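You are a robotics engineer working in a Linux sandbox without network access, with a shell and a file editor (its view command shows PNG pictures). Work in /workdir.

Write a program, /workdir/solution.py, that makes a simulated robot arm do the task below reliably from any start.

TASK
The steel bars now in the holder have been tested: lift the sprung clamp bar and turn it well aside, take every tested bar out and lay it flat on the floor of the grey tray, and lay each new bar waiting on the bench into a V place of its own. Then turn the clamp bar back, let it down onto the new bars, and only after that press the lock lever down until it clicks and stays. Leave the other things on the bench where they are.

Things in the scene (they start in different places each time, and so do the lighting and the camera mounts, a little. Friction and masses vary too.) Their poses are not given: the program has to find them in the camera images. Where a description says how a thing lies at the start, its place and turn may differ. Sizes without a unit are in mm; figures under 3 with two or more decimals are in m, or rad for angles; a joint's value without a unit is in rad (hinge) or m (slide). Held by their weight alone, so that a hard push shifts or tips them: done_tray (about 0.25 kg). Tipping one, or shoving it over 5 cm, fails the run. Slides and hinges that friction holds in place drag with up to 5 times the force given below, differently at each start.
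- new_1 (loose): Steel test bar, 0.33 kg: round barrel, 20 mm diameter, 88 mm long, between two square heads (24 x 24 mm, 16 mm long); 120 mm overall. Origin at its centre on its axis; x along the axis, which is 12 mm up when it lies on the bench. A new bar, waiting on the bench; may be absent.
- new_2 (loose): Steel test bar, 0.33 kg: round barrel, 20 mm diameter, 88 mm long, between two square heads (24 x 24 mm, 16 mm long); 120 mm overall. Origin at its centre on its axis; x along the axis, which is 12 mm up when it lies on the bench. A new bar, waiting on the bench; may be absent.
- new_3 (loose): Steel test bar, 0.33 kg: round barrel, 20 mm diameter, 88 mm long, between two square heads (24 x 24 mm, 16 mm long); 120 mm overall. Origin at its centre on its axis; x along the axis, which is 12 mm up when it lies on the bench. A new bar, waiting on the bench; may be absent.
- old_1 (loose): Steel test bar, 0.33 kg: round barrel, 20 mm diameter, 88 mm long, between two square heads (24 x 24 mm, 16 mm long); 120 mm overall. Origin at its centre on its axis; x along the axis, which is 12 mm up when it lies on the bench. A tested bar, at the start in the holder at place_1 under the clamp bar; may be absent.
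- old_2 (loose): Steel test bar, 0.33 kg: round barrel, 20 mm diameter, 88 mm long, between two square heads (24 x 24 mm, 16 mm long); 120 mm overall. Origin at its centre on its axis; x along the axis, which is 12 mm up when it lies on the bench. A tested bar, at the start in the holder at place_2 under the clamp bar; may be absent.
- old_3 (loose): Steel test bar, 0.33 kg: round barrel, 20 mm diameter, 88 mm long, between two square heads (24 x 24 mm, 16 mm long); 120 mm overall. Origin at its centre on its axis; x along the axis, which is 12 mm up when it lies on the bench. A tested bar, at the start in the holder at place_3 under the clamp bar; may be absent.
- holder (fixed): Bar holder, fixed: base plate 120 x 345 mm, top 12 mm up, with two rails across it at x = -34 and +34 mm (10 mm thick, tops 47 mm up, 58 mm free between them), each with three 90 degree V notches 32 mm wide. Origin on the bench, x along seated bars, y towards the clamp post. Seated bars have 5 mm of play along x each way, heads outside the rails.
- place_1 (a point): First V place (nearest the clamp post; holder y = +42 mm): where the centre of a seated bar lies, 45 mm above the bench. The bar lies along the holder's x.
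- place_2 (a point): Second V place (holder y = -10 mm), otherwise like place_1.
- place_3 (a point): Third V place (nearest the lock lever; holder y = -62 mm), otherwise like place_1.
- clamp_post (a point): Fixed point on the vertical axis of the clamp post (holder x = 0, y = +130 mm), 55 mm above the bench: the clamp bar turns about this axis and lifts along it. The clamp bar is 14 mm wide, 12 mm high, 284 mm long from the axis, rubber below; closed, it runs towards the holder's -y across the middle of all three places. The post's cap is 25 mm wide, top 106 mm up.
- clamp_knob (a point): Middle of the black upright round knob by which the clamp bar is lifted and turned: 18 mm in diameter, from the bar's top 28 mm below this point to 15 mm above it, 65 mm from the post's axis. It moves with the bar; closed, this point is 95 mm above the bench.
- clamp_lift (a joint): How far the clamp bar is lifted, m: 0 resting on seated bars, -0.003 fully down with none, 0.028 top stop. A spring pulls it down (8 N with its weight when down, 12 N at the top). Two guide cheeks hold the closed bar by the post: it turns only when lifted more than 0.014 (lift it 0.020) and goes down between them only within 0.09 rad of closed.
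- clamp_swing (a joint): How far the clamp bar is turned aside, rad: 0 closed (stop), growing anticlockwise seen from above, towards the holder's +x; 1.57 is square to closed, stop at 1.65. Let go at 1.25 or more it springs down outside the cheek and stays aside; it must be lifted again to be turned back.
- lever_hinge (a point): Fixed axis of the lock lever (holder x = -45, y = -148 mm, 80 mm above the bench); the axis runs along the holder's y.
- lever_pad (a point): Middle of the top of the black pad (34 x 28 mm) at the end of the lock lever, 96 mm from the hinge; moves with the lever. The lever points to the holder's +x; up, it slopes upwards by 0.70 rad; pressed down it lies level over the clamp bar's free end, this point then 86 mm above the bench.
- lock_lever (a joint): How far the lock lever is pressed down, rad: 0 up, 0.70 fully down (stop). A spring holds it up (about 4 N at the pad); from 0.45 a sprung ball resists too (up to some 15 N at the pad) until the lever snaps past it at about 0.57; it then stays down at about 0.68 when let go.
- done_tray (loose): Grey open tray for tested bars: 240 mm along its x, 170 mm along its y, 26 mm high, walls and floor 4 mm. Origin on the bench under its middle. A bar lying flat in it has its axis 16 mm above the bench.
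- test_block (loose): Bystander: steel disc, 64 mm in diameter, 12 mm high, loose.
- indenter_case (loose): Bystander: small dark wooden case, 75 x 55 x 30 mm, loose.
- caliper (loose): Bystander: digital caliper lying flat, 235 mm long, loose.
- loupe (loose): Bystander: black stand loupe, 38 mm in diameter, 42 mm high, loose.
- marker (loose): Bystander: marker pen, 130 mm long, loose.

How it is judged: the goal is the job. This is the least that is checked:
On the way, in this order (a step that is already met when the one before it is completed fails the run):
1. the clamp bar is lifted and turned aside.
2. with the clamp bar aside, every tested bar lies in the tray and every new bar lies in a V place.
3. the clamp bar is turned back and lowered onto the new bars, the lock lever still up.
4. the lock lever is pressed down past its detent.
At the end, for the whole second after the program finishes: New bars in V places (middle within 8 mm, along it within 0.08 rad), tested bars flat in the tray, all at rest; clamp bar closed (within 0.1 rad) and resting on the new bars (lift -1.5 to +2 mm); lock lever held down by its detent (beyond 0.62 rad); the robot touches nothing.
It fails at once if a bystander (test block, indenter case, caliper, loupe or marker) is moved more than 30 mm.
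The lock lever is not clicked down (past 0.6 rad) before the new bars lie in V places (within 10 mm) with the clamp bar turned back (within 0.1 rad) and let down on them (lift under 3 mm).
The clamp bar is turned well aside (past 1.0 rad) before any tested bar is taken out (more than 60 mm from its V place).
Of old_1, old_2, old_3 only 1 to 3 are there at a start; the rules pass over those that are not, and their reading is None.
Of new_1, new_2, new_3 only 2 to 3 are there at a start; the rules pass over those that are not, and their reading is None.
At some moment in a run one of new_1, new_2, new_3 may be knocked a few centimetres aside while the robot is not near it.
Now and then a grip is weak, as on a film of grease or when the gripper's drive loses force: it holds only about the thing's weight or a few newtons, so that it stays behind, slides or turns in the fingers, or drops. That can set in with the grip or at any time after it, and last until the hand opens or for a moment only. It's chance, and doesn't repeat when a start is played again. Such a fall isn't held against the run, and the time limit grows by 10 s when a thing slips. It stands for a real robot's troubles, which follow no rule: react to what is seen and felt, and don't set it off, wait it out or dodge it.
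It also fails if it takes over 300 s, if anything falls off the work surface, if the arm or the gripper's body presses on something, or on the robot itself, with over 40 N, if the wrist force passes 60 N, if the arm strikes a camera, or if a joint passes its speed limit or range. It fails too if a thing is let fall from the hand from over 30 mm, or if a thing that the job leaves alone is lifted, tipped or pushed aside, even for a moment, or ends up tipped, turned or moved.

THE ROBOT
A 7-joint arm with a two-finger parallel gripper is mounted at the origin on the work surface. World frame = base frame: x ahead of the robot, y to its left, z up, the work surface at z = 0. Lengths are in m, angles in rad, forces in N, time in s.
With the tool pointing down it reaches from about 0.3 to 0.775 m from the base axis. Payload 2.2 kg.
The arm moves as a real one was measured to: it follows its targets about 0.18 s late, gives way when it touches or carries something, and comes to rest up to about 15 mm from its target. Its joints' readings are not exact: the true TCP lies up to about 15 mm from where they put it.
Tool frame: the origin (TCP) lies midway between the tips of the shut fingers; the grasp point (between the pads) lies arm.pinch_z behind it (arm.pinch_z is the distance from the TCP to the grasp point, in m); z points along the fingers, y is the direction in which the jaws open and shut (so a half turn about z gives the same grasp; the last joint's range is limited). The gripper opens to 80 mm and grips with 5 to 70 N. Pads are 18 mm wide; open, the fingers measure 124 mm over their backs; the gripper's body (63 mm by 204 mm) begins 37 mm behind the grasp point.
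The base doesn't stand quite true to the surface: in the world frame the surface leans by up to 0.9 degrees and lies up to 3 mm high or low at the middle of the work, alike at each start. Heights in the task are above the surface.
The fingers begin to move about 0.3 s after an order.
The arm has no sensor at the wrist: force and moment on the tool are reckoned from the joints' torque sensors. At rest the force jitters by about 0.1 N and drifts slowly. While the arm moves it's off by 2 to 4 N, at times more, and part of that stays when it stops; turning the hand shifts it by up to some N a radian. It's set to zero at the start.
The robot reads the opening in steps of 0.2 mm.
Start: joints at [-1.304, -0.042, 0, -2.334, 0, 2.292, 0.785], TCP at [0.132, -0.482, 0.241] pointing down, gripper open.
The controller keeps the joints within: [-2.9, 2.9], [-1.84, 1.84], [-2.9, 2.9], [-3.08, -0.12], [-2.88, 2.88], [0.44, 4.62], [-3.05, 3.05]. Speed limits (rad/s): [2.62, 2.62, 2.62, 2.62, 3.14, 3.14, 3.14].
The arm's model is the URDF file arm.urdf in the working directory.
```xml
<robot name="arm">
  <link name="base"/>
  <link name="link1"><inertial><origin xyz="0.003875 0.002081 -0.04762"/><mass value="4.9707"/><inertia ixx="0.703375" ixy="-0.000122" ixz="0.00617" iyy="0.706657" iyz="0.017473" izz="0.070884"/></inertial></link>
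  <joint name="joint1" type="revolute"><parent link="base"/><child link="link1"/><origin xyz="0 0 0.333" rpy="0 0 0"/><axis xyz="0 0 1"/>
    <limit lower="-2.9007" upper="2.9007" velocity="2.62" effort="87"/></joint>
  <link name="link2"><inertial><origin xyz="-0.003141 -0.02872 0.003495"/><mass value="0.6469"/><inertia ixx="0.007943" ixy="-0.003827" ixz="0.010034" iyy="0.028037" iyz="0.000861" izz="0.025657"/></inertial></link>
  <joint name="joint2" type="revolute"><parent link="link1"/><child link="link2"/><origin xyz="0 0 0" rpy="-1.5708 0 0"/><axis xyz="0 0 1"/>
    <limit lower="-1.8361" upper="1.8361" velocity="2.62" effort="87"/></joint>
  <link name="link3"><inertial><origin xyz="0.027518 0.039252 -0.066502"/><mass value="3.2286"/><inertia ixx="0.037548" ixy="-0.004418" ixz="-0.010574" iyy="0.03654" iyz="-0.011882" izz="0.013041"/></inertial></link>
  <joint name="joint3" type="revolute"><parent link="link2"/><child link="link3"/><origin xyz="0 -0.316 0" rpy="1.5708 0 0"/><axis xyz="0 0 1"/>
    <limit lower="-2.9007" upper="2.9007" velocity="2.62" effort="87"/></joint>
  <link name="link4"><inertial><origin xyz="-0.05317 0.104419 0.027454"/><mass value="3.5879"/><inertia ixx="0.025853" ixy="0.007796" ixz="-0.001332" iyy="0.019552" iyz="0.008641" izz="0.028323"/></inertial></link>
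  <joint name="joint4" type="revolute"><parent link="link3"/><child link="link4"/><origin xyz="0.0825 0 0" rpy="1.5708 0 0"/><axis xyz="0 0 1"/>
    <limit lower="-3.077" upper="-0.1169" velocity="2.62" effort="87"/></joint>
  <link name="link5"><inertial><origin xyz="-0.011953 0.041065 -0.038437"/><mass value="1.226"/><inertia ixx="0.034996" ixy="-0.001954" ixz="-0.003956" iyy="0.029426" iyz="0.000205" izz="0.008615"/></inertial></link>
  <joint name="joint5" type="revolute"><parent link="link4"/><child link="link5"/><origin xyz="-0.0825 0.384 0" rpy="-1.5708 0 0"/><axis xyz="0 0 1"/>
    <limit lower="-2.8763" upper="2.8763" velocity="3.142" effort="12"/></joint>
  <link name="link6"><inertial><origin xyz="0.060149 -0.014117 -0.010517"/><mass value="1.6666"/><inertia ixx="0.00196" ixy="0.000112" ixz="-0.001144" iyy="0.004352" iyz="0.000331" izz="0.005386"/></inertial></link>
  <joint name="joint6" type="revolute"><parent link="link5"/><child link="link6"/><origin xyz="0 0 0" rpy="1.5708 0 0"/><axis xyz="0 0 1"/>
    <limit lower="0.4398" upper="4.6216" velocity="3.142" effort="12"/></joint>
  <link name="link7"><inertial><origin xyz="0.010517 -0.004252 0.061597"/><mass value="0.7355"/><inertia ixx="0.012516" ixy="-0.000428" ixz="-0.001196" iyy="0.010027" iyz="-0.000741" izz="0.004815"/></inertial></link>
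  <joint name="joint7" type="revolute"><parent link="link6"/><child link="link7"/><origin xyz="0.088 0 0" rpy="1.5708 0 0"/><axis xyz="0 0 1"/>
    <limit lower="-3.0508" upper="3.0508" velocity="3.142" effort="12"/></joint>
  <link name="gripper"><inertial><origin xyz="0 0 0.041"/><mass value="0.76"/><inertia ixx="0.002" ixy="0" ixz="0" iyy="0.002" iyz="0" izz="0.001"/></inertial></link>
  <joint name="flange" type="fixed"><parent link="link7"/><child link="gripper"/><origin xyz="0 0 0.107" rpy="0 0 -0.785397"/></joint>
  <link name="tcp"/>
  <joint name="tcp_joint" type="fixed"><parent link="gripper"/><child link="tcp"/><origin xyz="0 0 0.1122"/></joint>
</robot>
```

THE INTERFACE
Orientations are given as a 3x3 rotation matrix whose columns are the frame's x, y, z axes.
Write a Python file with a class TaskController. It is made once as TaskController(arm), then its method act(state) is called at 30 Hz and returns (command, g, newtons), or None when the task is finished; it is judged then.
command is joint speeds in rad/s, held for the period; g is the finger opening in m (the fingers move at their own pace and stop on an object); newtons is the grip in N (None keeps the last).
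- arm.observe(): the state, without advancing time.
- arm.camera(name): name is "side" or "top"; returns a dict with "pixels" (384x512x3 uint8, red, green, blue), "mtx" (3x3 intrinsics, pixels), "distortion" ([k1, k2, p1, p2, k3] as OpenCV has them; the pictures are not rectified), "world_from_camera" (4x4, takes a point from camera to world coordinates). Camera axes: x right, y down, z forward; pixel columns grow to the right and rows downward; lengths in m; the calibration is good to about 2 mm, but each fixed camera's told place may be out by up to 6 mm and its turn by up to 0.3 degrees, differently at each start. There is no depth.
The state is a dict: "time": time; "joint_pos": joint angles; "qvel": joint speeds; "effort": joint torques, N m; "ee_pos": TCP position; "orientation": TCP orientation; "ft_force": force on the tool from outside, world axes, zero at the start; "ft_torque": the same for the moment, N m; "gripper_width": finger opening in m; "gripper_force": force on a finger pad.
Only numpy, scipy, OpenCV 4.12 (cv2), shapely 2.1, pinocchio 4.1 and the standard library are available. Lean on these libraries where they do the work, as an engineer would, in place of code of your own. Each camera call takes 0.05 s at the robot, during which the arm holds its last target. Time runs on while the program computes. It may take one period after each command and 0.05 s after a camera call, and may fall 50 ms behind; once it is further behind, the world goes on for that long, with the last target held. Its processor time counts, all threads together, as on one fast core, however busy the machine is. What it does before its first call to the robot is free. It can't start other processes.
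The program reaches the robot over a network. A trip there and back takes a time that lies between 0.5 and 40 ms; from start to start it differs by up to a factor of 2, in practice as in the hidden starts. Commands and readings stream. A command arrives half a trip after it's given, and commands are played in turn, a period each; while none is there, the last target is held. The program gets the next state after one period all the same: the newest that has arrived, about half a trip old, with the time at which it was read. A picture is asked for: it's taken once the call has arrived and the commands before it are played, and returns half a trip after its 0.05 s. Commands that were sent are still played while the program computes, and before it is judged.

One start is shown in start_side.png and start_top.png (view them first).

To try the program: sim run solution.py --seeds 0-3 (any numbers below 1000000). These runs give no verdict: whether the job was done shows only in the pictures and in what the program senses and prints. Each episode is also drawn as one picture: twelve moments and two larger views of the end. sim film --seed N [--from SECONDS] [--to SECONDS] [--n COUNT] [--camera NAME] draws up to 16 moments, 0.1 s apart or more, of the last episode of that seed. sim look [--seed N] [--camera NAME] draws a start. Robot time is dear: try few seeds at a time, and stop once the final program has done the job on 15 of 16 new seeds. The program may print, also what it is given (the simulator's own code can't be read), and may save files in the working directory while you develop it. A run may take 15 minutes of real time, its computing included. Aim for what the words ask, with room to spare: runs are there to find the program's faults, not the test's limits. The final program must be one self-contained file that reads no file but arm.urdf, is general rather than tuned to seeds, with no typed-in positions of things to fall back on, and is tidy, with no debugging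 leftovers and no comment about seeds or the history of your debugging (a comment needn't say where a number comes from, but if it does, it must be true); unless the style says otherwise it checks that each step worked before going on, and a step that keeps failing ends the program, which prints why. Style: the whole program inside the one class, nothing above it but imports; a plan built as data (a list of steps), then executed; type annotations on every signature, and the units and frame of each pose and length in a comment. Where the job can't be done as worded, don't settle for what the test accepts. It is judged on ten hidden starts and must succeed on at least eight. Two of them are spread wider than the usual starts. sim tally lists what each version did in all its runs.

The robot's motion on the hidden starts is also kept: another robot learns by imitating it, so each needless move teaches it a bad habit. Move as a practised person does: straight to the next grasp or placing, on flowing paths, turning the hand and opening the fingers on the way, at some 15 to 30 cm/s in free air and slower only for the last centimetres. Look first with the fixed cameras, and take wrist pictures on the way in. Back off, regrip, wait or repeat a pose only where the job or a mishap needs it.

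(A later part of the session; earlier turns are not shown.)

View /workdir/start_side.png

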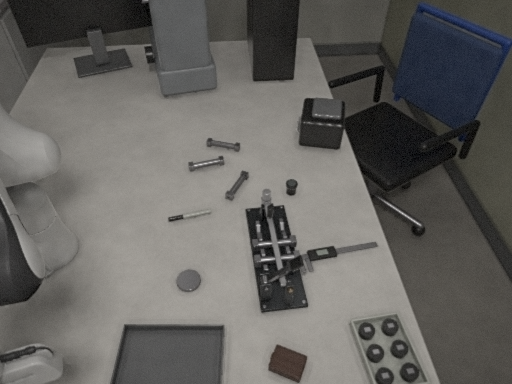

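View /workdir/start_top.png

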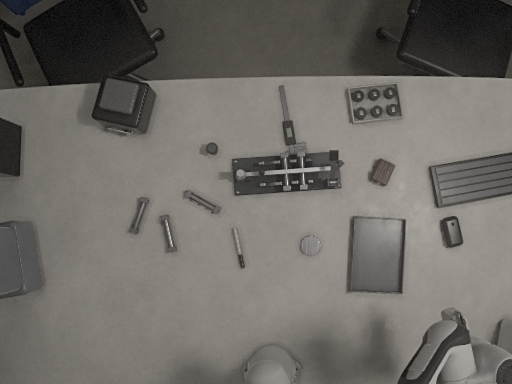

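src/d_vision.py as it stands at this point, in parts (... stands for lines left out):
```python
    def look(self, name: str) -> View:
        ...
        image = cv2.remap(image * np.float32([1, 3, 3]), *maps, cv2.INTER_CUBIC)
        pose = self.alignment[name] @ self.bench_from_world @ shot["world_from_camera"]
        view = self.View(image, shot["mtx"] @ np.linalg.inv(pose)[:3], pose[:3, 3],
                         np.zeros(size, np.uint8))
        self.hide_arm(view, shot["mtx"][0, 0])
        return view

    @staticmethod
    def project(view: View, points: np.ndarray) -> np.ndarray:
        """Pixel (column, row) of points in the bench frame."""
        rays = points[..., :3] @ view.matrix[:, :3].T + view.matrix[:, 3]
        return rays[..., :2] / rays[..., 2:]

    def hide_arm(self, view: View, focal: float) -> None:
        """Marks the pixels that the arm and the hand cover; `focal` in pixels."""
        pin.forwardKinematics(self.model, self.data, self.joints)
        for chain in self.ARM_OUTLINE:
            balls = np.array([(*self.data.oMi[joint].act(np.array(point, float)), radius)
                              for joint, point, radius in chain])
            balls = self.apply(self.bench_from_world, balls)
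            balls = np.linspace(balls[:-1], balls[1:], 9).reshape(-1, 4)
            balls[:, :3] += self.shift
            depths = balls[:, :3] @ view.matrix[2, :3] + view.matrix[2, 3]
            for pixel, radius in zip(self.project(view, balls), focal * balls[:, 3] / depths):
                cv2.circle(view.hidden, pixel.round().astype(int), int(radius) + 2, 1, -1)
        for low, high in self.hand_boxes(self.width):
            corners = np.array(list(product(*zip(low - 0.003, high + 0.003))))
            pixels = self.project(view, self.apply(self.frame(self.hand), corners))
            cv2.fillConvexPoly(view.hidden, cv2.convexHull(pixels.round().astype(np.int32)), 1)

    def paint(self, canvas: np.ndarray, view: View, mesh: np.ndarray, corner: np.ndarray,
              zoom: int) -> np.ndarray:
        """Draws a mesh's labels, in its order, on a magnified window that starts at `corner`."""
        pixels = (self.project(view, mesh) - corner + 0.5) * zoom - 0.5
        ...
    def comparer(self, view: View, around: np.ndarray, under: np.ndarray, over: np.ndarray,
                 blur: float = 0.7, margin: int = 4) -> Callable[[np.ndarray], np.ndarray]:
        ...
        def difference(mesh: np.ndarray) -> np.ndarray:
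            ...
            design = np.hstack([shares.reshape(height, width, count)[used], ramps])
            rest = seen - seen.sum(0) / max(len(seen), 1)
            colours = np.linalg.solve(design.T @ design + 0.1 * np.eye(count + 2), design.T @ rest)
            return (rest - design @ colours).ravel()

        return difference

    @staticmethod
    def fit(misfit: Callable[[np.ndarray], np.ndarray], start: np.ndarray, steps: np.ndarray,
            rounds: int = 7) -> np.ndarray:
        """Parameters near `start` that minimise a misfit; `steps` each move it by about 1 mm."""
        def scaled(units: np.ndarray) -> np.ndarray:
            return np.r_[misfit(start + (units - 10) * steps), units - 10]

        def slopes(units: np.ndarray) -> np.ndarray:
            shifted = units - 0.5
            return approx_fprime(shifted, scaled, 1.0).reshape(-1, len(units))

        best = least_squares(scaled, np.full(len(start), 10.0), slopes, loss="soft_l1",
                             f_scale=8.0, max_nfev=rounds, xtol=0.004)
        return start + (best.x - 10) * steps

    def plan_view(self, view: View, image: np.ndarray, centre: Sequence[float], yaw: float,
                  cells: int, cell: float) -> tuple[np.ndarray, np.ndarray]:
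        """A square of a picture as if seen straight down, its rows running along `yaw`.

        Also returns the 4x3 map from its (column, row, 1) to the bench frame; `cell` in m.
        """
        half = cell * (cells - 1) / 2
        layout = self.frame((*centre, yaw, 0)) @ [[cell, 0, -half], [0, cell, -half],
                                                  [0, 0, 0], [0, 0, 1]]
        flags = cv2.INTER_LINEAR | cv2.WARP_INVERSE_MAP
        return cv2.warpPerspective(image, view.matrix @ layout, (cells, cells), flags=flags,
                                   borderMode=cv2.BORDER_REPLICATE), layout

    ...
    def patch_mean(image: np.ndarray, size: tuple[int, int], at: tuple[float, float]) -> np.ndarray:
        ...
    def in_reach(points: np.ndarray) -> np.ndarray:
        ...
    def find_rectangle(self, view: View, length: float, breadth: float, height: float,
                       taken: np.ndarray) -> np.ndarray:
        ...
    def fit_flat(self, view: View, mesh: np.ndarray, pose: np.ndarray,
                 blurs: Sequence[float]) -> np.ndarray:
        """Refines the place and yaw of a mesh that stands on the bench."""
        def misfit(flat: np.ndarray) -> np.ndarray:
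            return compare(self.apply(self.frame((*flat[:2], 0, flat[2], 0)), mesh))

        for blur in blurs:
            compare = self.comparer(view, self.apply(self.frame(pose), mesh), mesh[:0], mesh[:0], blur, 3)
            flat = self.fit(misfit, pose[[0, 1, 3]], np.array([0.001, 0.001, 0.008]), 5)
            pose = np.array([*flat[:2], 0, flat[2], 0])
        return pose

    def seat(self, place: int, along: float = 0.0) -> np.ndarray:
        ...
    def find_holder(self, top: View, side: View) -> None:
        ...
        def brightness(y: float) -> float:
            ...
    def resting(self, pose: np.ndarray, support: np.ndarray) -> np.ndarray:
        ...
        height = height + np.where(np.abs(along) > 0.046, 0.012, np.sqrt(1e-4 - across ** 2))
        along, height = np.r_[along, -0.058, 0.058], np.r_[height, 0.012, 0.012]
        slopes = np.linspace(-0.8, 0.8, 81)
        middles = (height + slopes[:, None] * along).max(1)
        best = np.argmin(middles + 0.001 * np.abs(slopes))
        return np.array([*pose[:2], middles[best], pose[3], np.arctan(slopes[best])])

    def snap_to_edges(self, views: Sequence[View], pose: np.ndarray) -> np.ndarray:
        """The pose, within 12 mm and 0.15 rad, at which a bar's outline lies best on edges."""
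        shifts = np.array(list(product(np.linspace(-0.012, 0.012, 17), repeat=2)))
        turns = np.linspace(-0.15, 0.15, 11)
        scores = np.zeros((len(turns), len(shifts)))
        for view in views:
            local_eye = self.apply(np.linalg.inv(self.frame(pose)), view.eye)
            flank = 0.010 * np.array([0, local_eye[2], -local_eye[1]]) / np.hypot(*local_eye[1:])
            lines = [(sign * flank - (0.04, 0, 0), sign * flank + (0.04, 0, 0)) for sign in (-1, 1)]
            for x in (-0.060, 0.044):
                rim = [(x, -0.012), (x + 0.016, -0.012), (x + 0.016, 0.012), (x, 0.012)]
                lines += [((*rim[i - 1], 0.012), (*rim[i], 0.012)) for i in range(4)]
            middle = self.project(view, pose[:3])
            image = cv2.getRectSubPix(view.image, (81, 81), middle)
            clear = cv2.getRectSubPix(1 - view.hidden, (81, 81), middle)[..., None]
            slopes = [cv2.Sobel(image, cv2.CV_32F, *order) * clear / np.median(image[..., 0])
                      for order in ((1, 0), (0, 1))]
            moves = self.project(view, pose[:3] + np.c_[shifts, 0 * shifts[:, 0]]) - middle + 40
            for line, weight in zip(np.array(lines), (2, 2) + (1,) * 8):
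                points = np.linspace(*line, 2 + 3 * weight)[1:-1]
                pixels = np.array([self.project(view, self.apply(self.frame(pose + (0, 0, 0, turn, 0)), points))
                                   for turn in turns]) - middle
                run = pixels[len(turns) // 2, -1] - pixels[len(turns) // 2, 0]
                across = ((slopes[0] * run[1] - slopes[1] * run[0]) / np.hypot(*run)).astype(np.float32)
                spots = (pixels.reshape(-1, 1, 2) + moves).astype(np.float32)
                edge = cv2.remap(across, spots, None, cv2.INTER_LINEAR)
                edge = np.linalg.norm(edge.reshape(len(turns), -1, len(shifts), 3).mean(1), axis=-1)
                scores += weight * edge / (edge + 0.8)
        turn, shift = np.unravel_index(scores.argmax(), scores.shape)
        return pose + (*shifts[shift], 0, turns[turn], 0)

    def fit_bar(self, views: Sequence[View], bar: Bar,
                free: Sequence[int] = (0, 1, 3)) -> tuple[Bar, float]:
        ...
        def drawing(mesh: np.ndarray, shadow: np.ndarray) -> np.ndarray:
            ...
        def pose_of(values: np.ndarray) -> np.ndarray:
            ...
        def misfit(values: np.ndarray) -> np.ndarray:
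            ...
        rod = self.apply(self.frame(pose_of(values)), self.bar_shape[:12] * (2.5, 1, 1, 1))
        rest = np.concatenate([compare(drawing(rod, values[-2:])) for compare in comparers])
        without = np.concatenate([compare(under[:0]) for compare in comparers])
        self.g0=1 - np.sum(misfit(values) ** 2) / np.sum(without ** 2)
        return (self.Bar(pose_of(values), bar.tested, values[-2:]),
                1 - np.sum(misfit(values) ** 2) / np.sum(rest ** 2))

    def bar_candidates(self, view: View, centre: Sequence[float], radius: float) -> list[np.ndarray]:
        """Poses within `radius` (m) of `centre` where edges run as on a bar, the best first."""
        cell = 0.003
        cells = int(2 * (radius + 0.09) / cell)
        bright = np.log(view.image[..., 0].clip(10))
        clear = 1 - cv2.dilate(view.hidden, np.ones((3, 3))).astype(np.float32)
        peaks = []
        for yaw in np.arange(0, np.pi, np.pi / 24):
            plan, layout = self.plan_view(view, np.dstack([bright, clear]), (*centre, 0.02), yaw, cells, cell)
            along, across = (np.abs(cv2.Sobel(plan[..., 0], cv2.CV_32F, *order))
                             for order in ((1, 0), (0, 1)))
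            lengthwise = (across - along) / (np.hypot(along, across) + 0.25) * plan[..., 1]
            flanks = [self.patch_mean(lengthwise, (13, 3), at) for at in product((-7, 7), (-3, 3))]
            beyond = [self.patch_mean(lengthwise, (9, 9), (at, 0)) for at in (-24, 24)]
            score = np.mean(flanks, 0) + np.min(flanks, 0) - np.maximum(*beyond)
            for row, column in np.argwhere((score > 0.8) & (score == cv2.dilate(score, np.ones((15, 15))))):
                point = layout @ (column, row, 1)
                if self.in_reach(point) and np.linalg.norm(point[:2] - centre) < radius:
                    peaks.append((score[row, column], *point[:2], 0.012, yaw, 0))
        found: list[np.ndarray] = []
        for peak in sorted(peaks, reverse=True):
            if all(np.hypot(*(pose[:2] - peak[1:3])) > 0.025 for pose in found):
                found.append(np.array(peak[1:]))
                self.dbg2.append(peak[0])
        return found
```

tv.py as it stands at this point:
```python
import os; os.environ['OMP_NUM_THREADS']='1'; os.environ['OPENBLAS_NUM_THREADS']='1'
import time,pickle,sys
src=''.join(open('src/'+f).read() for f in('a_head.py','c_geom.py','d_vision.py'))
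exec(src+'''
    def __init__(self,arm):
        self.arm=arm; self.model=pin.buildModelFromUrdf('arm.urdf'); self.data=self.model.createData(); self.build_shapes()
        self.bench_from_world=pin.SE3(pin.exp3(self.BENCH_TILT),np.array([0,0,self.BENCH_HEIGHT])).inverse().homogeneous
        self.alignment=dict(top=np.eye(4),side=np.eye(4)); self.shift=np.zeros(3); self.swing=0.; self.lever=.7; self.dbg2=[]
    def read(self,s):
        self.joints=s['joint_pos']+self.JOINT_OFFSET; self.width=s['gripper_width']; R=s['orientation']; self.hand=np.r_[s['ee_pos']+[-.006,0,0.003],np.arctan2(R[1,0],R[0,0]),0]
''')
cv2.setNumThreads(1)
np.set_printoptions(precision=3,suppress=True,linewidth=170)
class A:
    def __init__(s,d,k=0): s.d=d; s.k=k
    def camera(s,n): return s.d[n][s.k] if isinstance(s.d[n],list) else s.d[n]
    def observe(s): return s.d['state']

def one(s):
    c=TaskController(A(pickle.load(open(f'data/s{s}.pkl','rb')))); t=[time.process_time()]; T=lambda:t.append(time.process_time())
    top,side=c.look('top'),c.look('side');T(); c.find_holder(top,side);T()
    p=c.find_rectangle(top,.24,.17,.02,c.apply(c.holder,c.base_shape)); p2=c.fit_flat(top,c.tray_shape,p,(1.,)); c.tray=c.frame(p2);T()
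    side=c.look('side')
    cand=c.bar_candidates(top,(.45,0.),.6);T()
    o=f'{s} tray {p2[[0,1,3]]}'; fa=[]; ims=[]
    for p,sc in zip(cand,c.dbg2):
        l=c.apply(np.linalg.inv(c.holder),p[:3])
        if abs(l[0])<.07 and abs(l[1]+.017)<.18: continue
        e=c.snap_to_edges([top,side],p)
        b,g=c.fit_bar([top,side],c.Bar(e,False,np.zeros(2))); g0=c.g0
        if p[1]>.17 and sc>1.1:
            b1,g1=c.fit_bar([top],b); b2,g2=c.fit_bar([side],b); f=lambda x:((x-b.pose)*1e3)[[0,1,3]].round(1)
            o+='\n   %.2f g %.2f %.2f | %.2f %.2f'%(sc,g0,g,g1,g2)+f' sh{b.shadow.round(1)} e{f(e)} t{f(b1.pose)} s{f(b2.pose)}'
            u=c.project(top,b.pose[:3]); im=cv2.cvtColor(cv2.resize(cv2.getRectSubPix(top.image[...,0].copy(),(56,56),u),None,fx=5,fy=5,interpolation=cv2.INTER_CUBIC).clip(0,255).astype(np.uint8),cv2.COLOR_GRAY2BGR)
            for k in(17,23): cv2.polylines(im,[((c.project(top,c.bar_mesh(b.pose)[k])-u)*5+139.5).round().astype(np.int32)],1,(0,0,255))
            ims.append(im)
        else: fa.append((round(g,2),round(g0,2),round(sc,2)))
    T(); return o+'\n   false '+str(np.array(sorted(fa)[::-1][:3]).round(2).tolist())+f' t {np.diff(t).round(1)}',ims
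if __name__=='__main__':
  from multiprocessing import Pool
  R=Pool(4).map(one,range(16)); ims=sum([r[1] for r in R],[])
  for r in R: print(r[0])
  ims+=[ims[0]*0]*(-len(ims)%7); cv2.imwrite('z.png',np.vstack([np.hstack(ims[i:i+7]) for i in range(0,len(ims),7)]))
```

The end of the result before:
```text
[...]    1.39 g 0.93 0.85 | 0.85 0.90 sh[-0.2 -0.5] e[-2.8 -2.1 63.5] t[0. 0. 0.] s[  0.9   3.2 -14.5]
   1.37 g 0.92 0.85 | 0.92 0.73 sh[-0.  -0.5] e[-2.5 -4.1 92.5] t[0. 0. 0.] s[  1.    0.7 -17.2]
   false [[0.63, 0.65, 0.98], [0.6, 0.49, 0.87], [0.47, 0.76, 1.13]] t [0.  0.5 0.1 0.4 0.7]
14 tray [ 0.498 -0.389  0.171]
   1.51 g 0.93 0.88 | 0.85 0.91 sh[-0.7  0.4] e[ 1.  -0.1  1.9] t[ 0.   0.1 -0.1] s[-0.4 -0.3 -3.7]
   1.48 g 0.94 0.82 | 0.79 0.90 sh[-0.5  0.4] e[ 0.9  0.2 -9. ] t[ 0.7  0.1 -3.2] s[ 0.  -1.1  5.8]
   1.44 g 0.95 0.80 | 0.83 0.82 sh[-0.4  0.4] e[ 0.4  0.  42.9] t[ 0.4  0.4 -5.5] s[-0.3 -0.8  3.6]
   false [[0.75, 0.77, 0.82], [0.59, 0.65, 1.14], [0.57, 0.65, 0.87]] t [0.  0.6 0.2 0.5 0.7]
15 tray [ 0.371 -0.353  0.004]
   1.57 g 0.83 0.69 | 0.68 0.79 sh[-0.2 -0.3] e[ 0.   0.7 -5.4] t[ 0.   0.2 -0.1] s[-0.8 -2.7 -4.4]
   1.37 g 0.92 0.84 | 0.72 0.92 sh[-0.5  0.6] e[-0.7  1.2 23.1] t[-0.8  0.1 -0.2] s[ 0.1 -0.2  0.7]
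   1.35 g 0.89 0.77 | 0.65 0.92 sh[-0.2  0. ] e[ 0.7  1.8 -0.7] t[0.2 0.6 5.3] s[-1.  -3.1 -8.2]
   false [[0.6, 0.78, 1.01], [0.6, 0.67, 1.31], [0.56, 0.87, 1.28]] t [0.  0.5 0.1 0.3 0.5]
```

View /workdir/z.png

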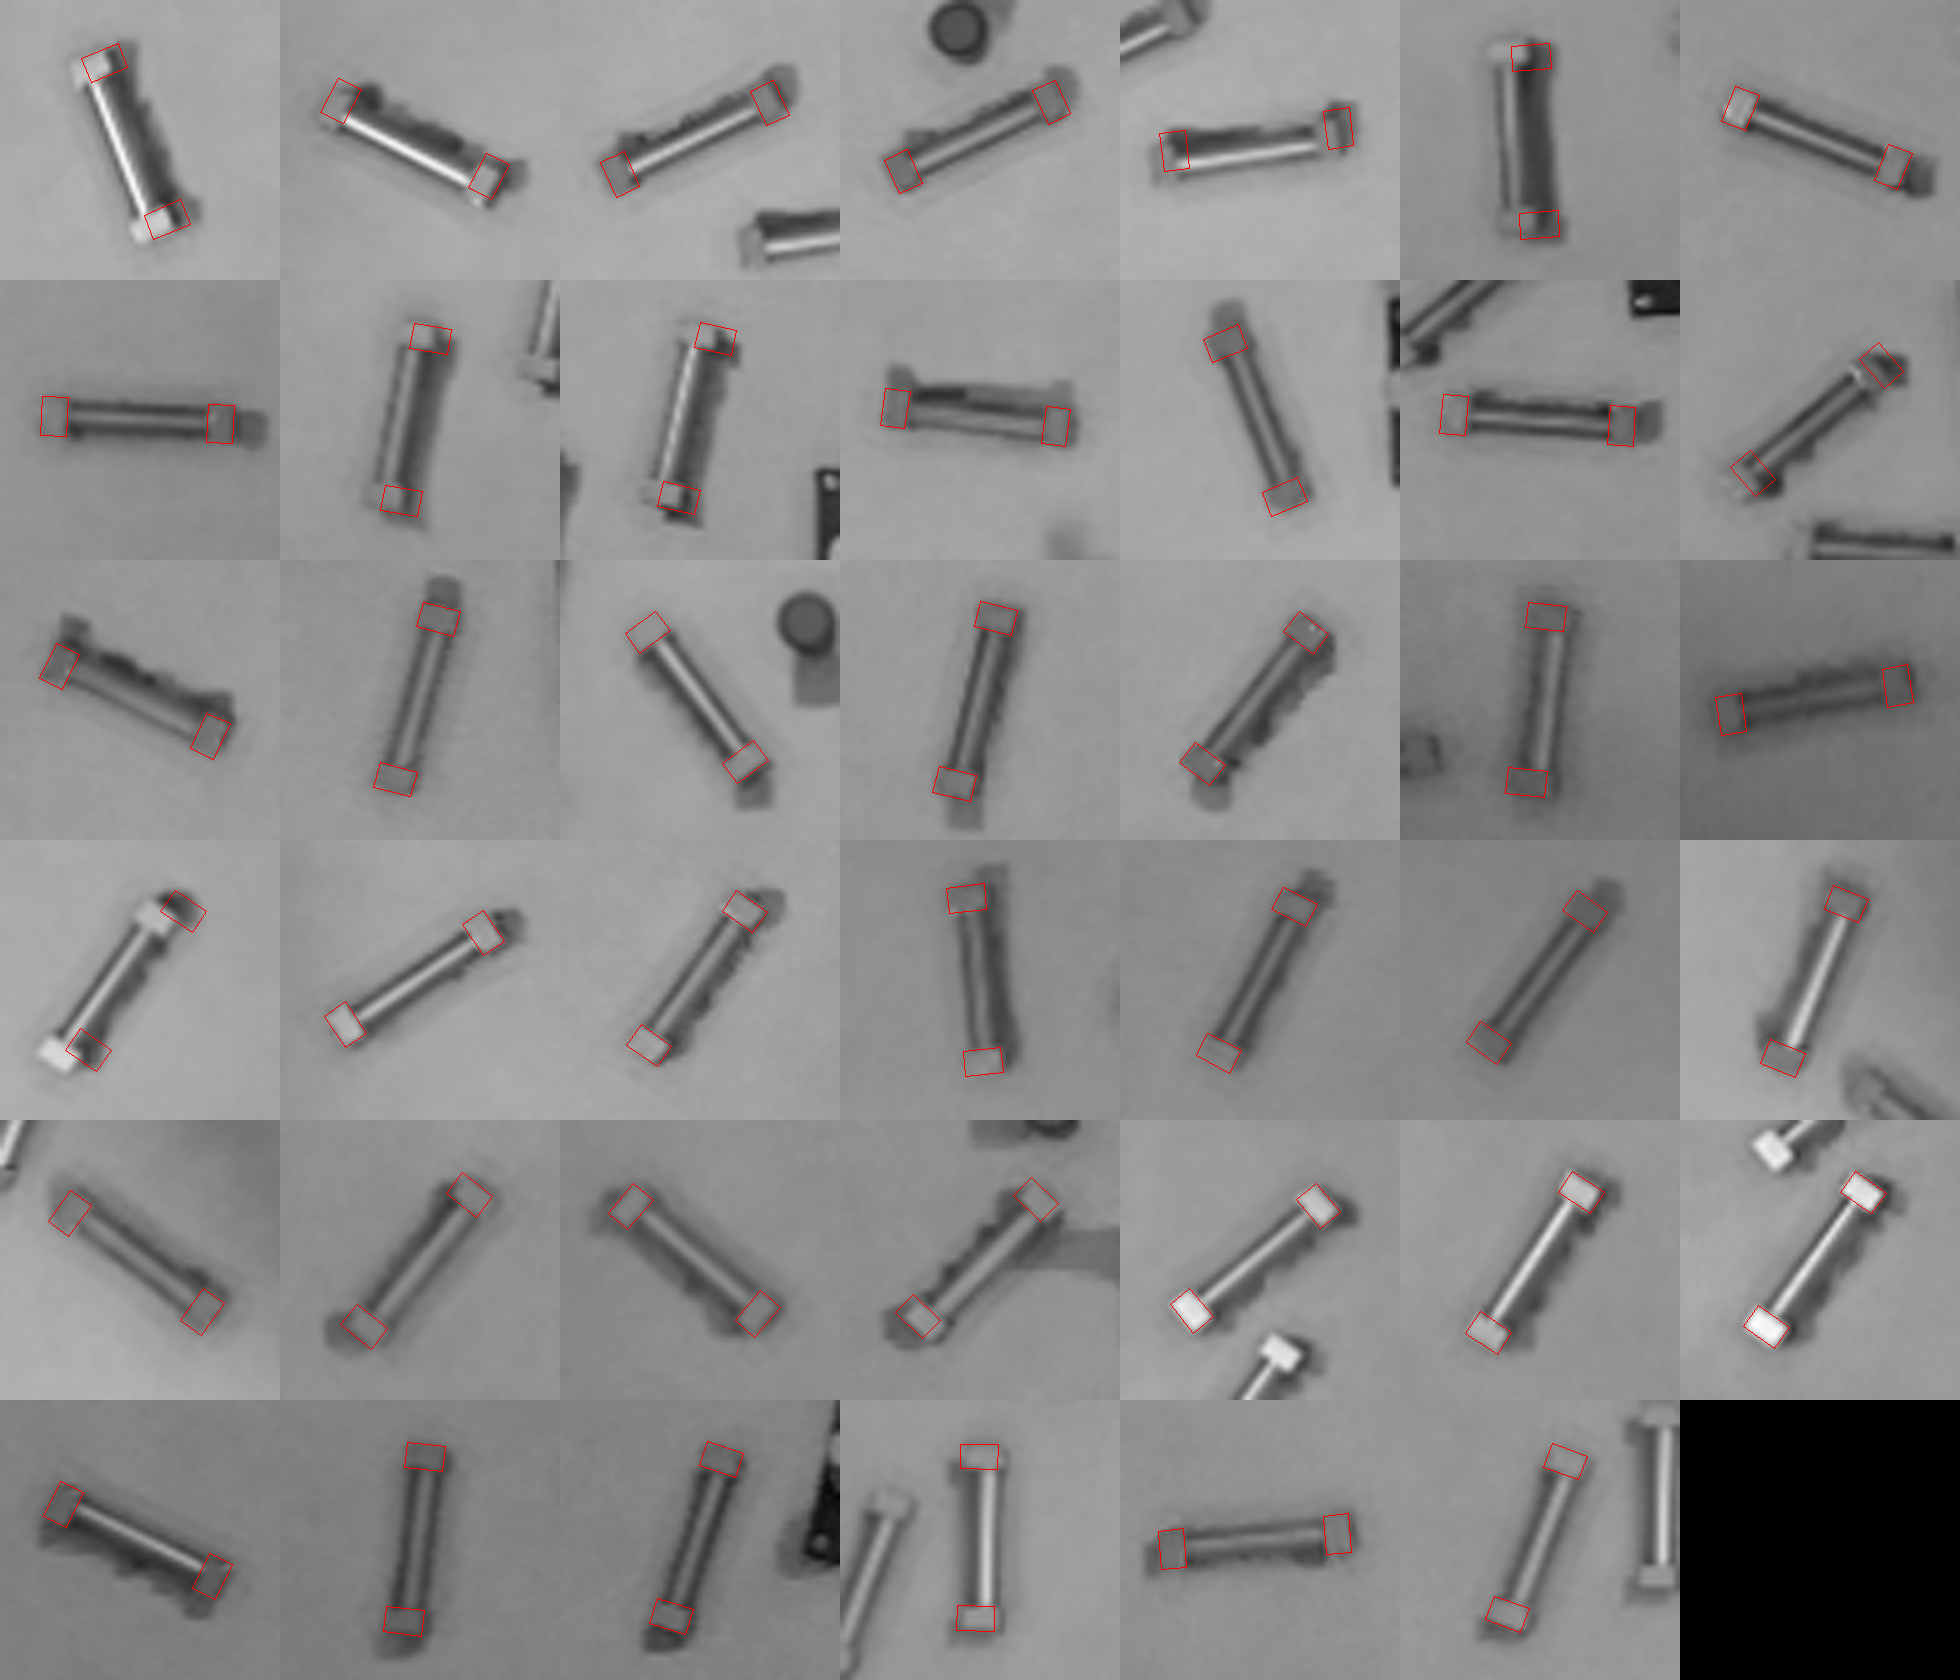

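```bash
cd /workdir; python - <<'E'
s=open('src/d_vision.py').read()
a=s.index('    def snap_to_edges'); b=s.index('    def bar_candidates')
s=s[:a]+'''    def fit_bar(self, views: Sequence[View], bar: Bar, shadows: Sequence[np.ndarray] = (),
                free: Sequence[int] = (0, 1, 3)) -> tuple[Bar, float]:
        """Refines the `free` entries of a bar's pose and rates the match.

        Given `shadows` to choose from, the pose is taken as rough and searched round first.
        The rating is the share of the contrast that the bar explains, compared with nothing
        and with a long plain rod; NaN if too little of it is in sight.
        """
        def misfit(values: np.ndarray, shape: np.ndarray | None = None) -> np.ndarray:
            parts = []
            for view, compare in zip(views, comparers):
                mesh = (self.bar_mesh(values[:5], view.eye) if shape is None
                        else self.apply(self.frame(values[:5]), shape))
                if floor < 0.01:
                    cast = mesh.copy()
                    cast[..., :2] += (mesh[..., 2:3] - floor) * values[5:]
                    cast[..., 2:] = floor, 199
                    mesh = np.vstack([cast, mesh])
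                parts.append(compare(mesh))
            return np.concatenate(parts)

        def cost(values: np.ndarray, shape: np.ndarray | None = None) -> float:
            return float(np.sum(misfit(values, shape) ** 2))

        floor = bar.pose[2] - 0.012
        under = self.ground_mesh()
        under = under[np.linalg.norm(under[..., :2].mean(1) - bar.pose[:2], axis=1) < 0.27]
        over = np.vstack([self.apply(self.holder, self.holder_top(self.swing, self.lever)),
                          *[self.bar_mesh(other.pose) for other in self.bars
                            if np.linalg.norm(other.pose[:2] - bar.pose[:2]) > 0.02]])
        values = np.r_[bar.pose, bar.shadow]
        if len(shadows):
            comparers = [self.comparer(view, self.bar_mesh(bar.pose), under, over, 1.1, 6)
                         for view in views]
            along, across = (np.r_[axis, np.zeros(5)] for axis in self.frame(bar.pose)[:2, :2].T)
            trials = [min((np.r_[bar.pose, shadow] + shift * across
                           for shift in np.linspace(-0.012, 0.012, 7)), key=cost) for shadow in shadows]
            for axis, span in ((np.eye(7)[3], 0.12), (along, 0.012), (across, 0.005)):
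                trials = [min((trial + shift * axis for shift in np.linspace(-span, span, 7)), key=cost)
                          for trial in sorted(trials, key=cost)[:3]]
            values = min(trials, key=cost)
        comparers = [self.comparer(view, self.bar_mesh(values[:5]), under, over) for view in views]
        if len(misfit(values)) < 900:
            return bar, np.nan
        steps = np.zeros(7)
        steps[list(free)] = np.array([0.001, 0.001, 0.001, 0.02, 0.02])[list(free)]
        steps[5:] = 0.06 * (floor < 0.01)
        values = self.fit(misfit, values, steps)
        rivals = cost(values, self.bar_shape[:0]), cost(values, self.bar_shape[:12] * (2.5, 1, 1, 1))
        self.g0=1 - cost(values) / np.array(rivals)
        return self.Bar(values[:5], bar.tested, values[5:]), 1 - cost(values) / min(rivals)

'''+s[b:]
a=s.index('    @staticmethod\n    def fit('); b=s.index('    def plan_view')
s=s[:a]+'''    @staticmethod
    def fit(misfit: Callable[[np.ndarray], np.ndarray], start: np.ndarray, steps: np.ndarray,
            rounds: int = 7) -> np.ndarray:
        """Parameters near `start` that minimise a misfit.

        Each of `steps` moves the drawing by about 1 mm; a step of 0 fixes its parameter.
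        """
        basis = np.diag(steps)[steps > 0]
        origin = np.full(len(basis), 5.0)  # sets the size of the solver's first trust region

        def scaled(units: np.ndarray) -> np.ndarray:
            return np.r_[misfit(start + (units - origin) @ basis), units - origin]

        def slopes(units: np.ndarray) -> np.ndarray:
            return approx_fprime(units - 0.3, scaled, 1.0).reshape(-1, len(units))

        best = least_squares(scaled, origin, slopes, loss="soft_l1", f_scale=12.0,
                             max_nfev=rounds, xtol=0.008)
        return start + (best.x - origin) @ basis

'''+s[b:]
a=s.index('        def misfit(flat'); b=s.index('    def seat(')
s=s[:a]+'''        def misfit(trial: np.ndarray) -> np.ndarray:
            return compare(self.apply(self.frame(trial), mesh))

        for blur in blurs:
            compare = self.comparer(view, self.apply(self.frame(pose), mesh), mesh[:0], mesh[:0], blur, 3)
            pose = self.fit(misfit, pose, np.array([0.001, 0.001, 0, 0.008, 0]), 5)
        return pose

'''+s[b:]
open('src/d_vision.py','w').write(s)
s=open('tv.py').read()
s=s.replace('''        e=c.snap_to_edges([top,side],p)
        b,g=c.fit_bar([top,side],c.Bar(e,False,np.zeros(2))); g0=c.g0
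''','''        l=c.apply(np.linalg.inv(c.tray),p[:3])
        if abs(l[0])<.14 and abs(l[1])<.11: continue
        W=[.7*np.array([np.cos(a),np.sin(a)]) for a in np.arange(8)*np.pi/4]
        b,g=c.fit_bar([top,side],c.Bar(p,False,np.zeros(2)),W); g0=c.g0[0]; e=p
''').replace("round(sc,2)))","round(sc,2),*p[:2],*b.shadow))").replace("[:3]).round(2)","[:2]).round(2)").replace(" e{f(e)}","")
open('tv.py','w').write(s)
E
python tv.py
```

View /workdir/z.png

```text
0 tray [ 0.45  -0.372 -0.13 ]
   1.63 g 0.93 0.84 | 0.87 0.83 sh[ 0.2 -0.5] t[ 0.2 -0.  -3.4] s[ 0.1 -0.1 22.2]
   1.41 g 0.91 0.85 | 0.83 0.91 sh[ 0.4 -0.6] t[-0.1  0.3 -1.5] s[ 0.9 -2.2  9.9]
   false [[0.49, 0.75, 1.09, 0.79, -0.04, -0.78, -0.08], [0.43, 0.45, 1.01, 0.42, -0.58, -0.19, 0.86]] t [0.  0.8 0.2 0.5 1.1]
1 tray [ 0.413 -0.324  0.028]
   1.51 g 0.93 0.85 | 0.85 0.92 sh[ 0.7 -0.2] t[ 0.   1.4 -1.5] s[ 0.  -2.4 -0.7]
   1.49 g 0.92 0.83 | 0.81 0.90 sh[ 0.8 -0.3] t[1.1 2.2 3.4] s[-0.1 -1.1  4.6]
   1.49 g 0.90 0.79 | 0.78 0.90 sh[ 0.5 -0.2] t[-0.1  0.8 -0.2] s[ 0.1 -3.3 -6.1]
   false [[0.78, 0.8, 1.05, 0.4, -0.55, 1.03, -4.0], [0.58, 0.81, 1.17, 0.78, 0.01, -0.79, 0.03]] t [0.  0.6 0.1 0.3 1.6]
2 tray [ 0.531 -0.354  0.013]
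   1.70 g 0.92 0.82 | 0.81 0.87 sh[-0.3 -0.5] t[-1.1  0.2 -0.2] s[-0.1 -1.5  7.1]
   1.45 g 0.94 0.91 | 0.85 0.94 sh[-0.2 -0.7] t[-0.7  0.3 -6.1] s[ 0.  -0.   0.5]
   1.43 g 0.92 0.86 | 0.82 0.89 sh[-0.1 -0.7] t[ 0.1 -0.1  4.8] s[ 0.1 -0.  -1. ]
   false [[0.81, 0.83, 1.06, 0.42, -0.56, 0.46, -2.05], [0.49, 0.83, 1.28, 0.57, -0.54, -0.66, -0.56]] t [0.  0.7 0.2 0.3 1.2]
3 tray [ 0.504 -0.397  0.047]
   1.58 g 0.91 0.80 | 0.84 0.88 sh[-0.4 -0.4] t[ 0.4  1.1 -6.1] s[-0.3 -4.  40.5]
   1.51 g 0.91 0.81 | 0.85 0.88 sh[-0.3 -0.5] t[1.5 1.3 1.5] s[-0.2 -3.4 -0.1]
   false [[0.52, 0.57, 1.13, 0.42, -0.58, -0.93, -0.56], [0.5, 0.76, 0.89, 0.8, 0.01, -0.62, 0.11]] t [0.  0.6 0.1 0.3 1.1]
4 tray [ 0.346 -0.239 -0.102]
   1.51 g 0.93 0.88 | 0.84 0.94 sh[0.8 0.2] t[  0.2  -0.4 -13.6] s[-0.4  0.   8.9]
   1.44 g 0.97 0.91 | 0.89 0.94 sh[0.8 0.2] t[1.6 0.  1.1] s[-0.6  0.2 -2.8]
   false [[0.81, 0.83, 0.83, 0.66, -0.24, 0.86, -0.92], [0.79, 0.81, 1.1, 0.41, -0.56, 0.34, -1.91]] t [0.  0.4 0.1 0.3 1.4]
5 tray [ 0.354 -0.428 -0.043]
   1.40 g 0.93 0.88 | 0.83 0.92 sh[ 0.1 -0.6] t[ 0.8 -1.7 -0.6] s[-0.1  0.8 -0.7]
   1.33 g 0.91 0.77 | 0.74 0.86 sh[ 0.2 -0.6] t[-0.3 -0.2  3.1] s[-0.2  0.4 -4.8]
   false [[0.73, 0.76, 0.93, 0.41, -0.56, 0.35, -1.85], [0.72, 0.74, 0.84, 0.7, -0.3, -0.25, -1.59]] t [0.  0.5 0.2 0.4 1.1]
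6 tray [ 0.521 -0.314  0.042]
   1.45 g 0.93 0.90 | 0.85 0.93 sh[0.6 0.1] t[-0.4  0.3 -8.5] s[ 0.3 -0.4 10.4]
   1.31 g 0.95 0.86 | 0.76 0.91 sh[ 0.6 -0. ] t[-1.   0.3  2.9] s[ 0.2 -0.5 -2.9]
   false [[0.76, 0.78, 0.91, 0.71, -0.21, 0.23, -1.4], [0.52, 0.83, 1.09, 0.57, -0.55, 1.03, -0.13]] t [0.  0.5 0.1 0.3 1. ]
7 tray [ 0.365 -0.373 -0.172]
   1.41 g 0.94 0.88 | 0.88 0.90 sh[-0.7 -0.1] t[0. 0. 0.] s[-0.3  0.3 -0.8]
   1.40 g 0.96 0.90 | 0.88 0.92 sh[-0.8 -0.1] t[-0.2 -0.3  1.2] s[ 0.   0.9 -1.5]
   1.34 g 0.94 0.87 | 0.84 0.90 sh[-0.7  0. ] t[-0.4  0.2  7.6] s[  0.4  -0.4 -15.2]
   false [[0.77, 0.83, 0.97, 0.42, -0.56, -0.08, -1.5], [0.51, 0.85, 1.32, 0.56, -0.55, 0.8, 0.13]] t [0.  0.5 0.1 0.3 1.1]
8 tray [ 0.456 -0.359  0.062]
   1.38 g 0.80 0.61 | 0.67 0.61 sh[ 0.  -0.4] t[-0.4  0.1  5.7] s[-0.1 -0.1 -1.5]
   1.20 g 0.88 0.77 | 0.77 0.85 sh[-0.4 -0.2] t[ 1.4  0.5 11.8] s[ -1.8  -3.5 -19.9]
   false [[0.81, 0.85, 1.13, 0.41, -0.58, 0.55, -2.93], [0.72, 0.74, 0.93, 0.74, -0.2, -0.65, -0.96]] t [0.  0.7 0.1 0.3 0.9]
9 tray [ 0.392 -0.269 -0.074]
   1.42 g 0.93 0.88 | 0.89 0.88 sh[ 0.2 -0.5] t[-0.2 -0.9  3. ] s[ -0.2   0.8 -10. ]
   1.40 g 0.93 0.85 | 0.84 0.87 sh[ 0.3 -0.5] t[ 0.  -0.   1.8] s[ 0.1  0.2 -1.6]
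   1.32 g 0.92 0.81 | 0.84 0.83 sh[ 0.2 -0.6] t[ 0.   0.1 10.5] s[-0.1  1.  -6.4]
   false [[0.68, 0.71, 0.93, 0.42, -0.56, 0.48, -2.21], [0.42, 0.79, 1.3, 0.57, -0.54, 0.78, 0.11]] t [0.  0.6 0.1 0.3 1. ]
10 tray [ 0.463 -0.398  0.02 ]
   1.51 g 0.93 0.85 | 0.83 0.92 sh[ 0.5 -0.3] t[ 0.5 -2.1 -4.5] s[-0.4  1.2  1.9]
   1.42 g 0.95 0.86 | 0.86 0.88 sh[ 0.5 -0.5] t[ 0.4 -0.7  2.8] s[-0.4  0.4 -3.9]
   1.39 g 0.96 0.89 | 0.85 0.91 sh[ 0.5 -0.5] t[-0.  -0.   0.1] s[-0.2 -0.  -8.7]
   false [[0.74, 0.77, 1.04, 0.41, -0.56, 0.26, -1.97], [0.65, 0.67, 0.82, 0.7, -0.32, -0.28, -1.29]] t [0.  0.4 0.1 0.3 1.3]
11 tray [ 0.402 -0.417  0.074]
   1.58 g 0.88 0.76 | 0.76 0.82 sh[0.6 0.5] t[-0.2 -0.   0.7] s[ 1.7  2.3 -5.7]
   1.49 g 0.92 0.81 | 0.77 0.88 sh[0.5 0.3] t[-0.9 -1.1  2.3] s[ 0.4  2.3 -1.2]
   false [[0.85, 0.87, 1.23, 0.41, -0.57, 0.39, -1.92], [0.57, 0.74, 0.95, 0.77, -0.0, -1.12, 0.21]] t [0.  0.6 0.1 0.3 1. ]
12 tray [ 0.375 -0.392  0.098]
   1.47 g 0.90 0.82 | 0.79 0.88 sh[-0.1  0.9] t[ 0.6 -0.4  8.1] s[-0.3  0.5 -3.4]
   1.41 g 0.92 0.85 | 0.81 0.92 sh[-0.2  1. ] t[ 0.6 -0.3 -1. ] s[-1.6  0.6  5.1]
   1.15 g 0.62 0.38 | 0.35 0.72 sh[-0.4 -0.6] t[-0.6  1.7 15.8] s[ 1.8 -8.3 -7.2]
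   false [[0.72, 0.75, 0.88, 0.68, -0.24, -0.27, -1.22], [0.66, 0.71, 1.36, 0.41, -0.57, -0.12, 0.53]] t [0.  0.4 0.1 0.3 1.2]
13 tray [ 0.392 -0.427 -0.004]
   1.42 g 0.93 0.87 | 0.90 0.82 sh[ 0.  -0.4] t[0.3 0.2 5.6] s[  0.1   0.  -17.2]
   1.39 g 0.93 0.86 | 0.85 0.89 sh[-0.1 -0.4] t[ 0.1 -0.   2.3] s[  0.6   2.3 -15.1]
   1.37 g 0.91 0.85 | 0.91 0.69 sh[-0.  -0.5] t[-0.1 -0.3  2.4] s[  0.4  -0.1 -14.8]
   false [[0.79, 0.81, 0.99, 0.42, -0.56, 0.47, -2.33], [0.7, 0.73, 0.98, 0.71, -0.32, -0.39, -1.35]] t [0.  0.5 0.1 0.3 1.2]
14 tray [ 0.498 -0.388  0.173]
   1.51 g 0.94 0.88 | 0.86 0.91 sh[-0.6  0.4] t[ 0.   0.1 -0.3] s[ 0.4 -0.5 -1.3]
   1.48 g 0.94 0.82 | 0.78 0.88 sh[-0.5  0.4] t[ 0.7  0.4 -3.1] s[ 0.1 -0.9  8.2]
   1.44 g 0.95 0.81 | 0.82 0.81 sh[-0.4  0.4] t[ 0.   0.2 -3.5] s[-0.7 -0.9  0.7]
   false [[0.77, 0.79, 0.82, 0.66, -0.19, 0.7, -1.4], [0.53, 0.86, 1.36, 0.56, -0.54, 0.92, 0.12]] t [0.  0.4 0.1 0.3 1.2]
15 tray [ 0.371 -0.353  0.005]
   1.57 g 0.89 0.80 | 0.83 0.83 sh[-0.2  0.6] t[2.6 0.6 1.4] s[-0.2  0.3 -1. ]
   1.37 g 0.93 0.84 | 0.73 0.92 sh[-0.5  0.7] t[-0.2  0.   1. ] s[ 0.3 -0.1  2.5]
   1.35 g 0.92 0.84 | 0.83 0.91 sh[-0.2  0.5] t[0.9 0.5 3.3] s[-0.4 -0.5 -3.7]
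   false [[0.58, 0.73, 1.01, 0.8, 0.02, -0.82, 0.04], [0.52, 0.55, 1.31, 0.42, -0.57, -0.2, 0.76]] t [0.  0.5 0.1 0.3 1. ]
```

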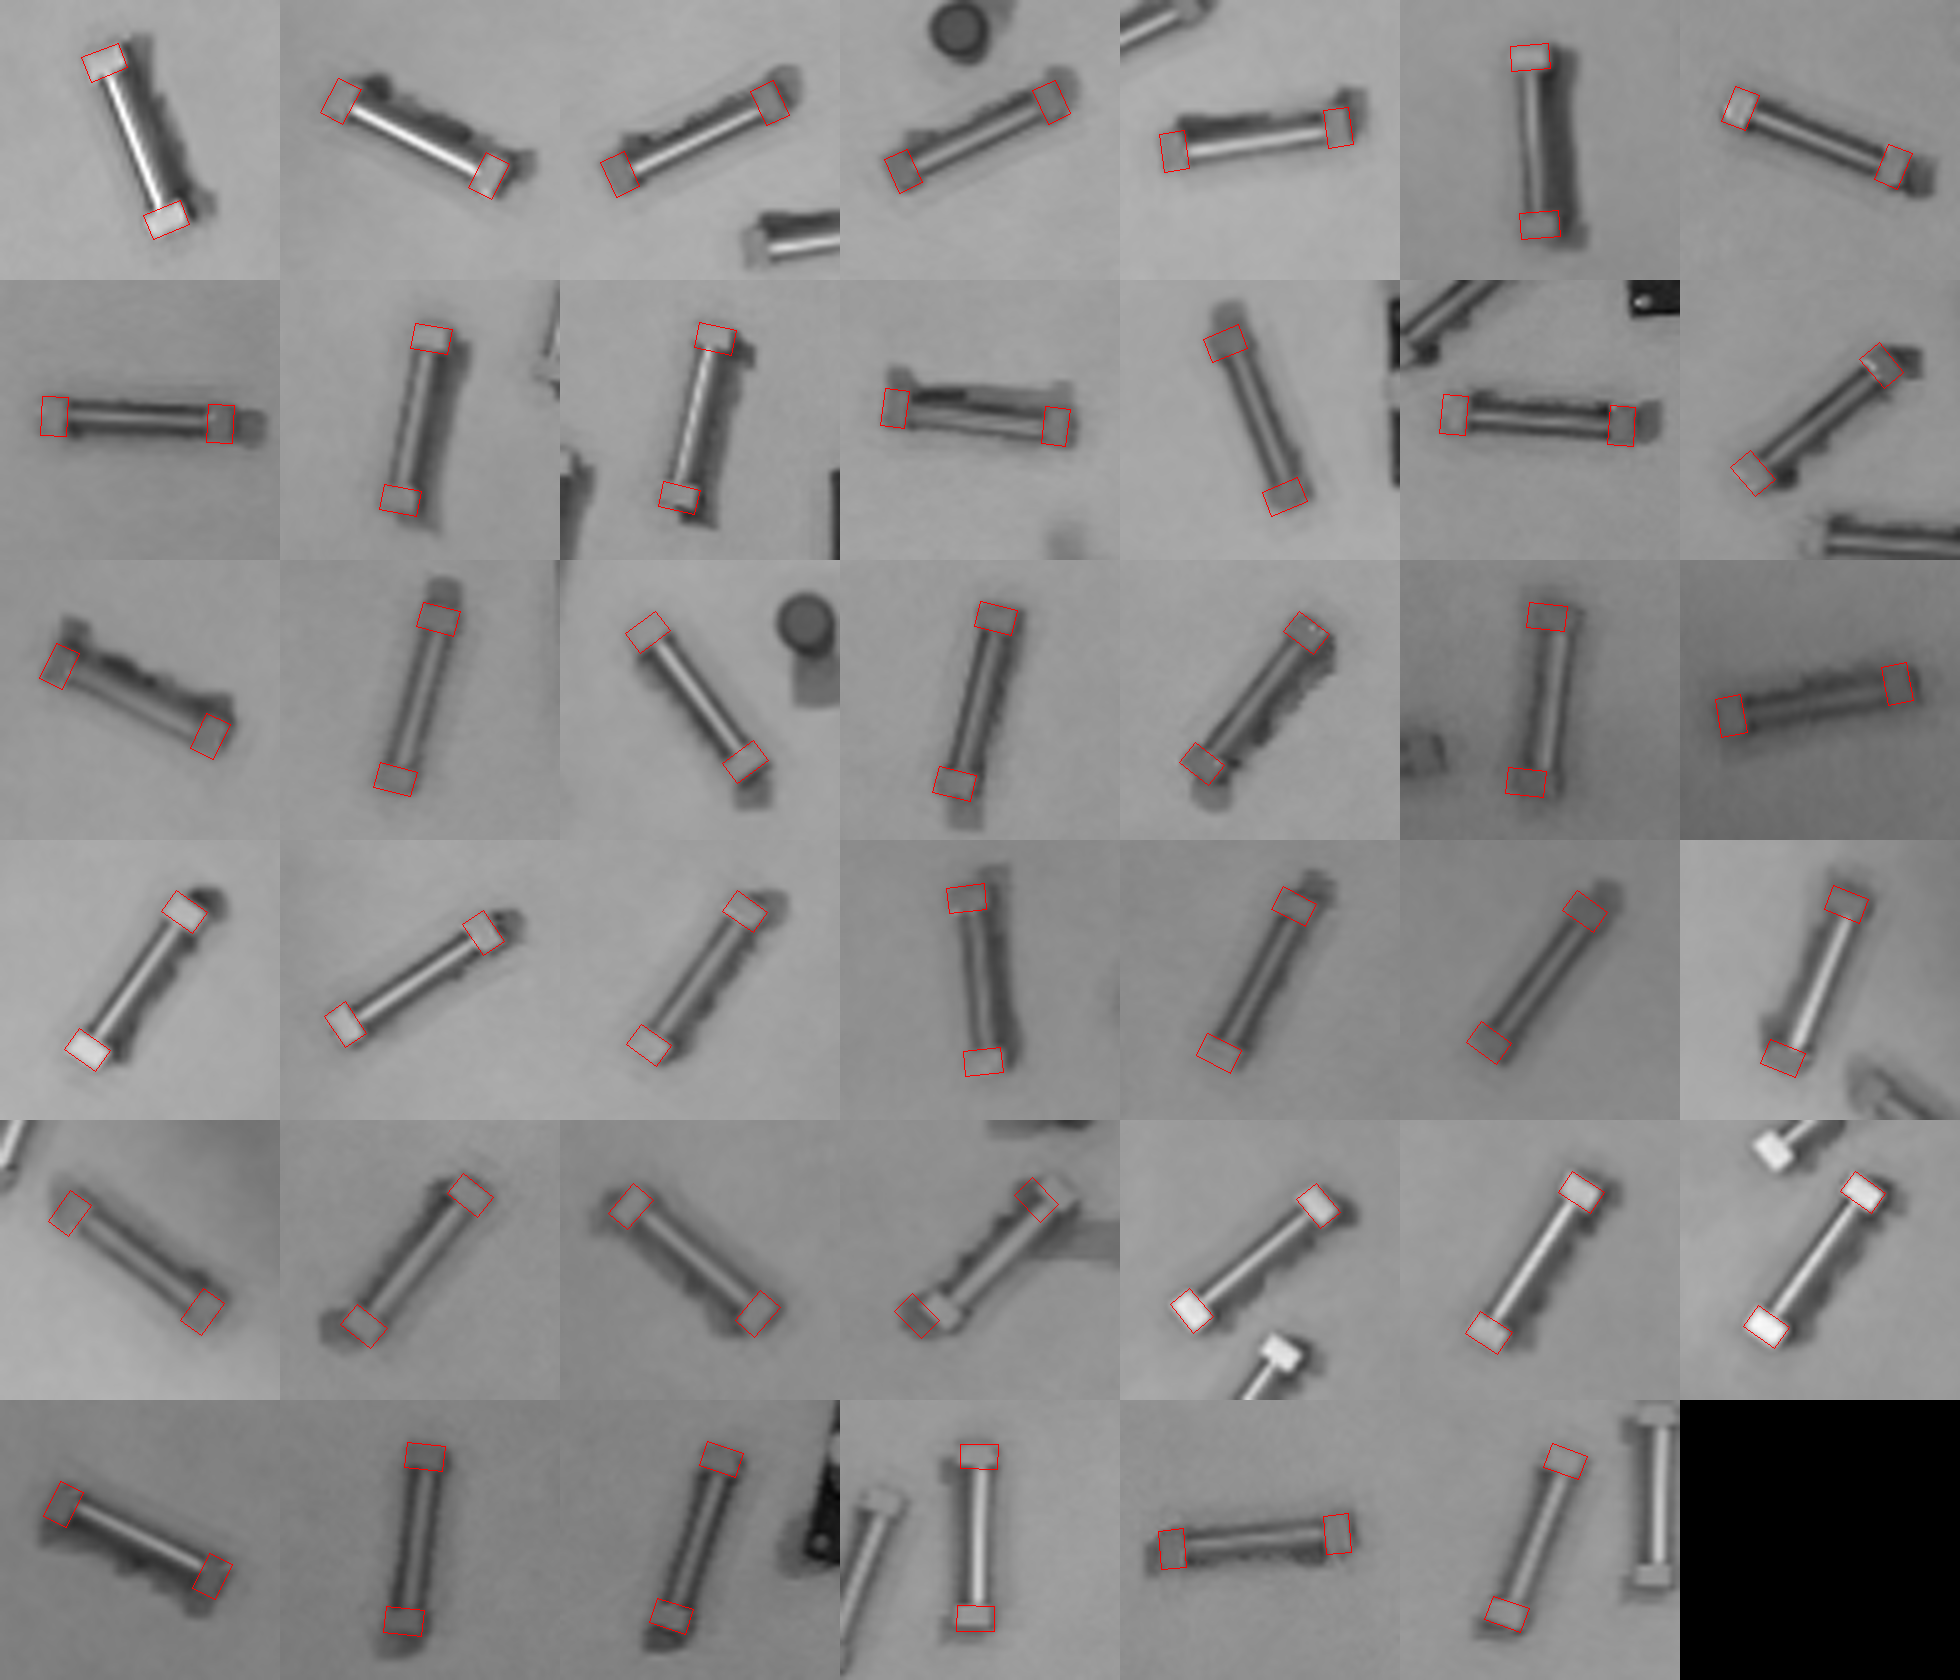

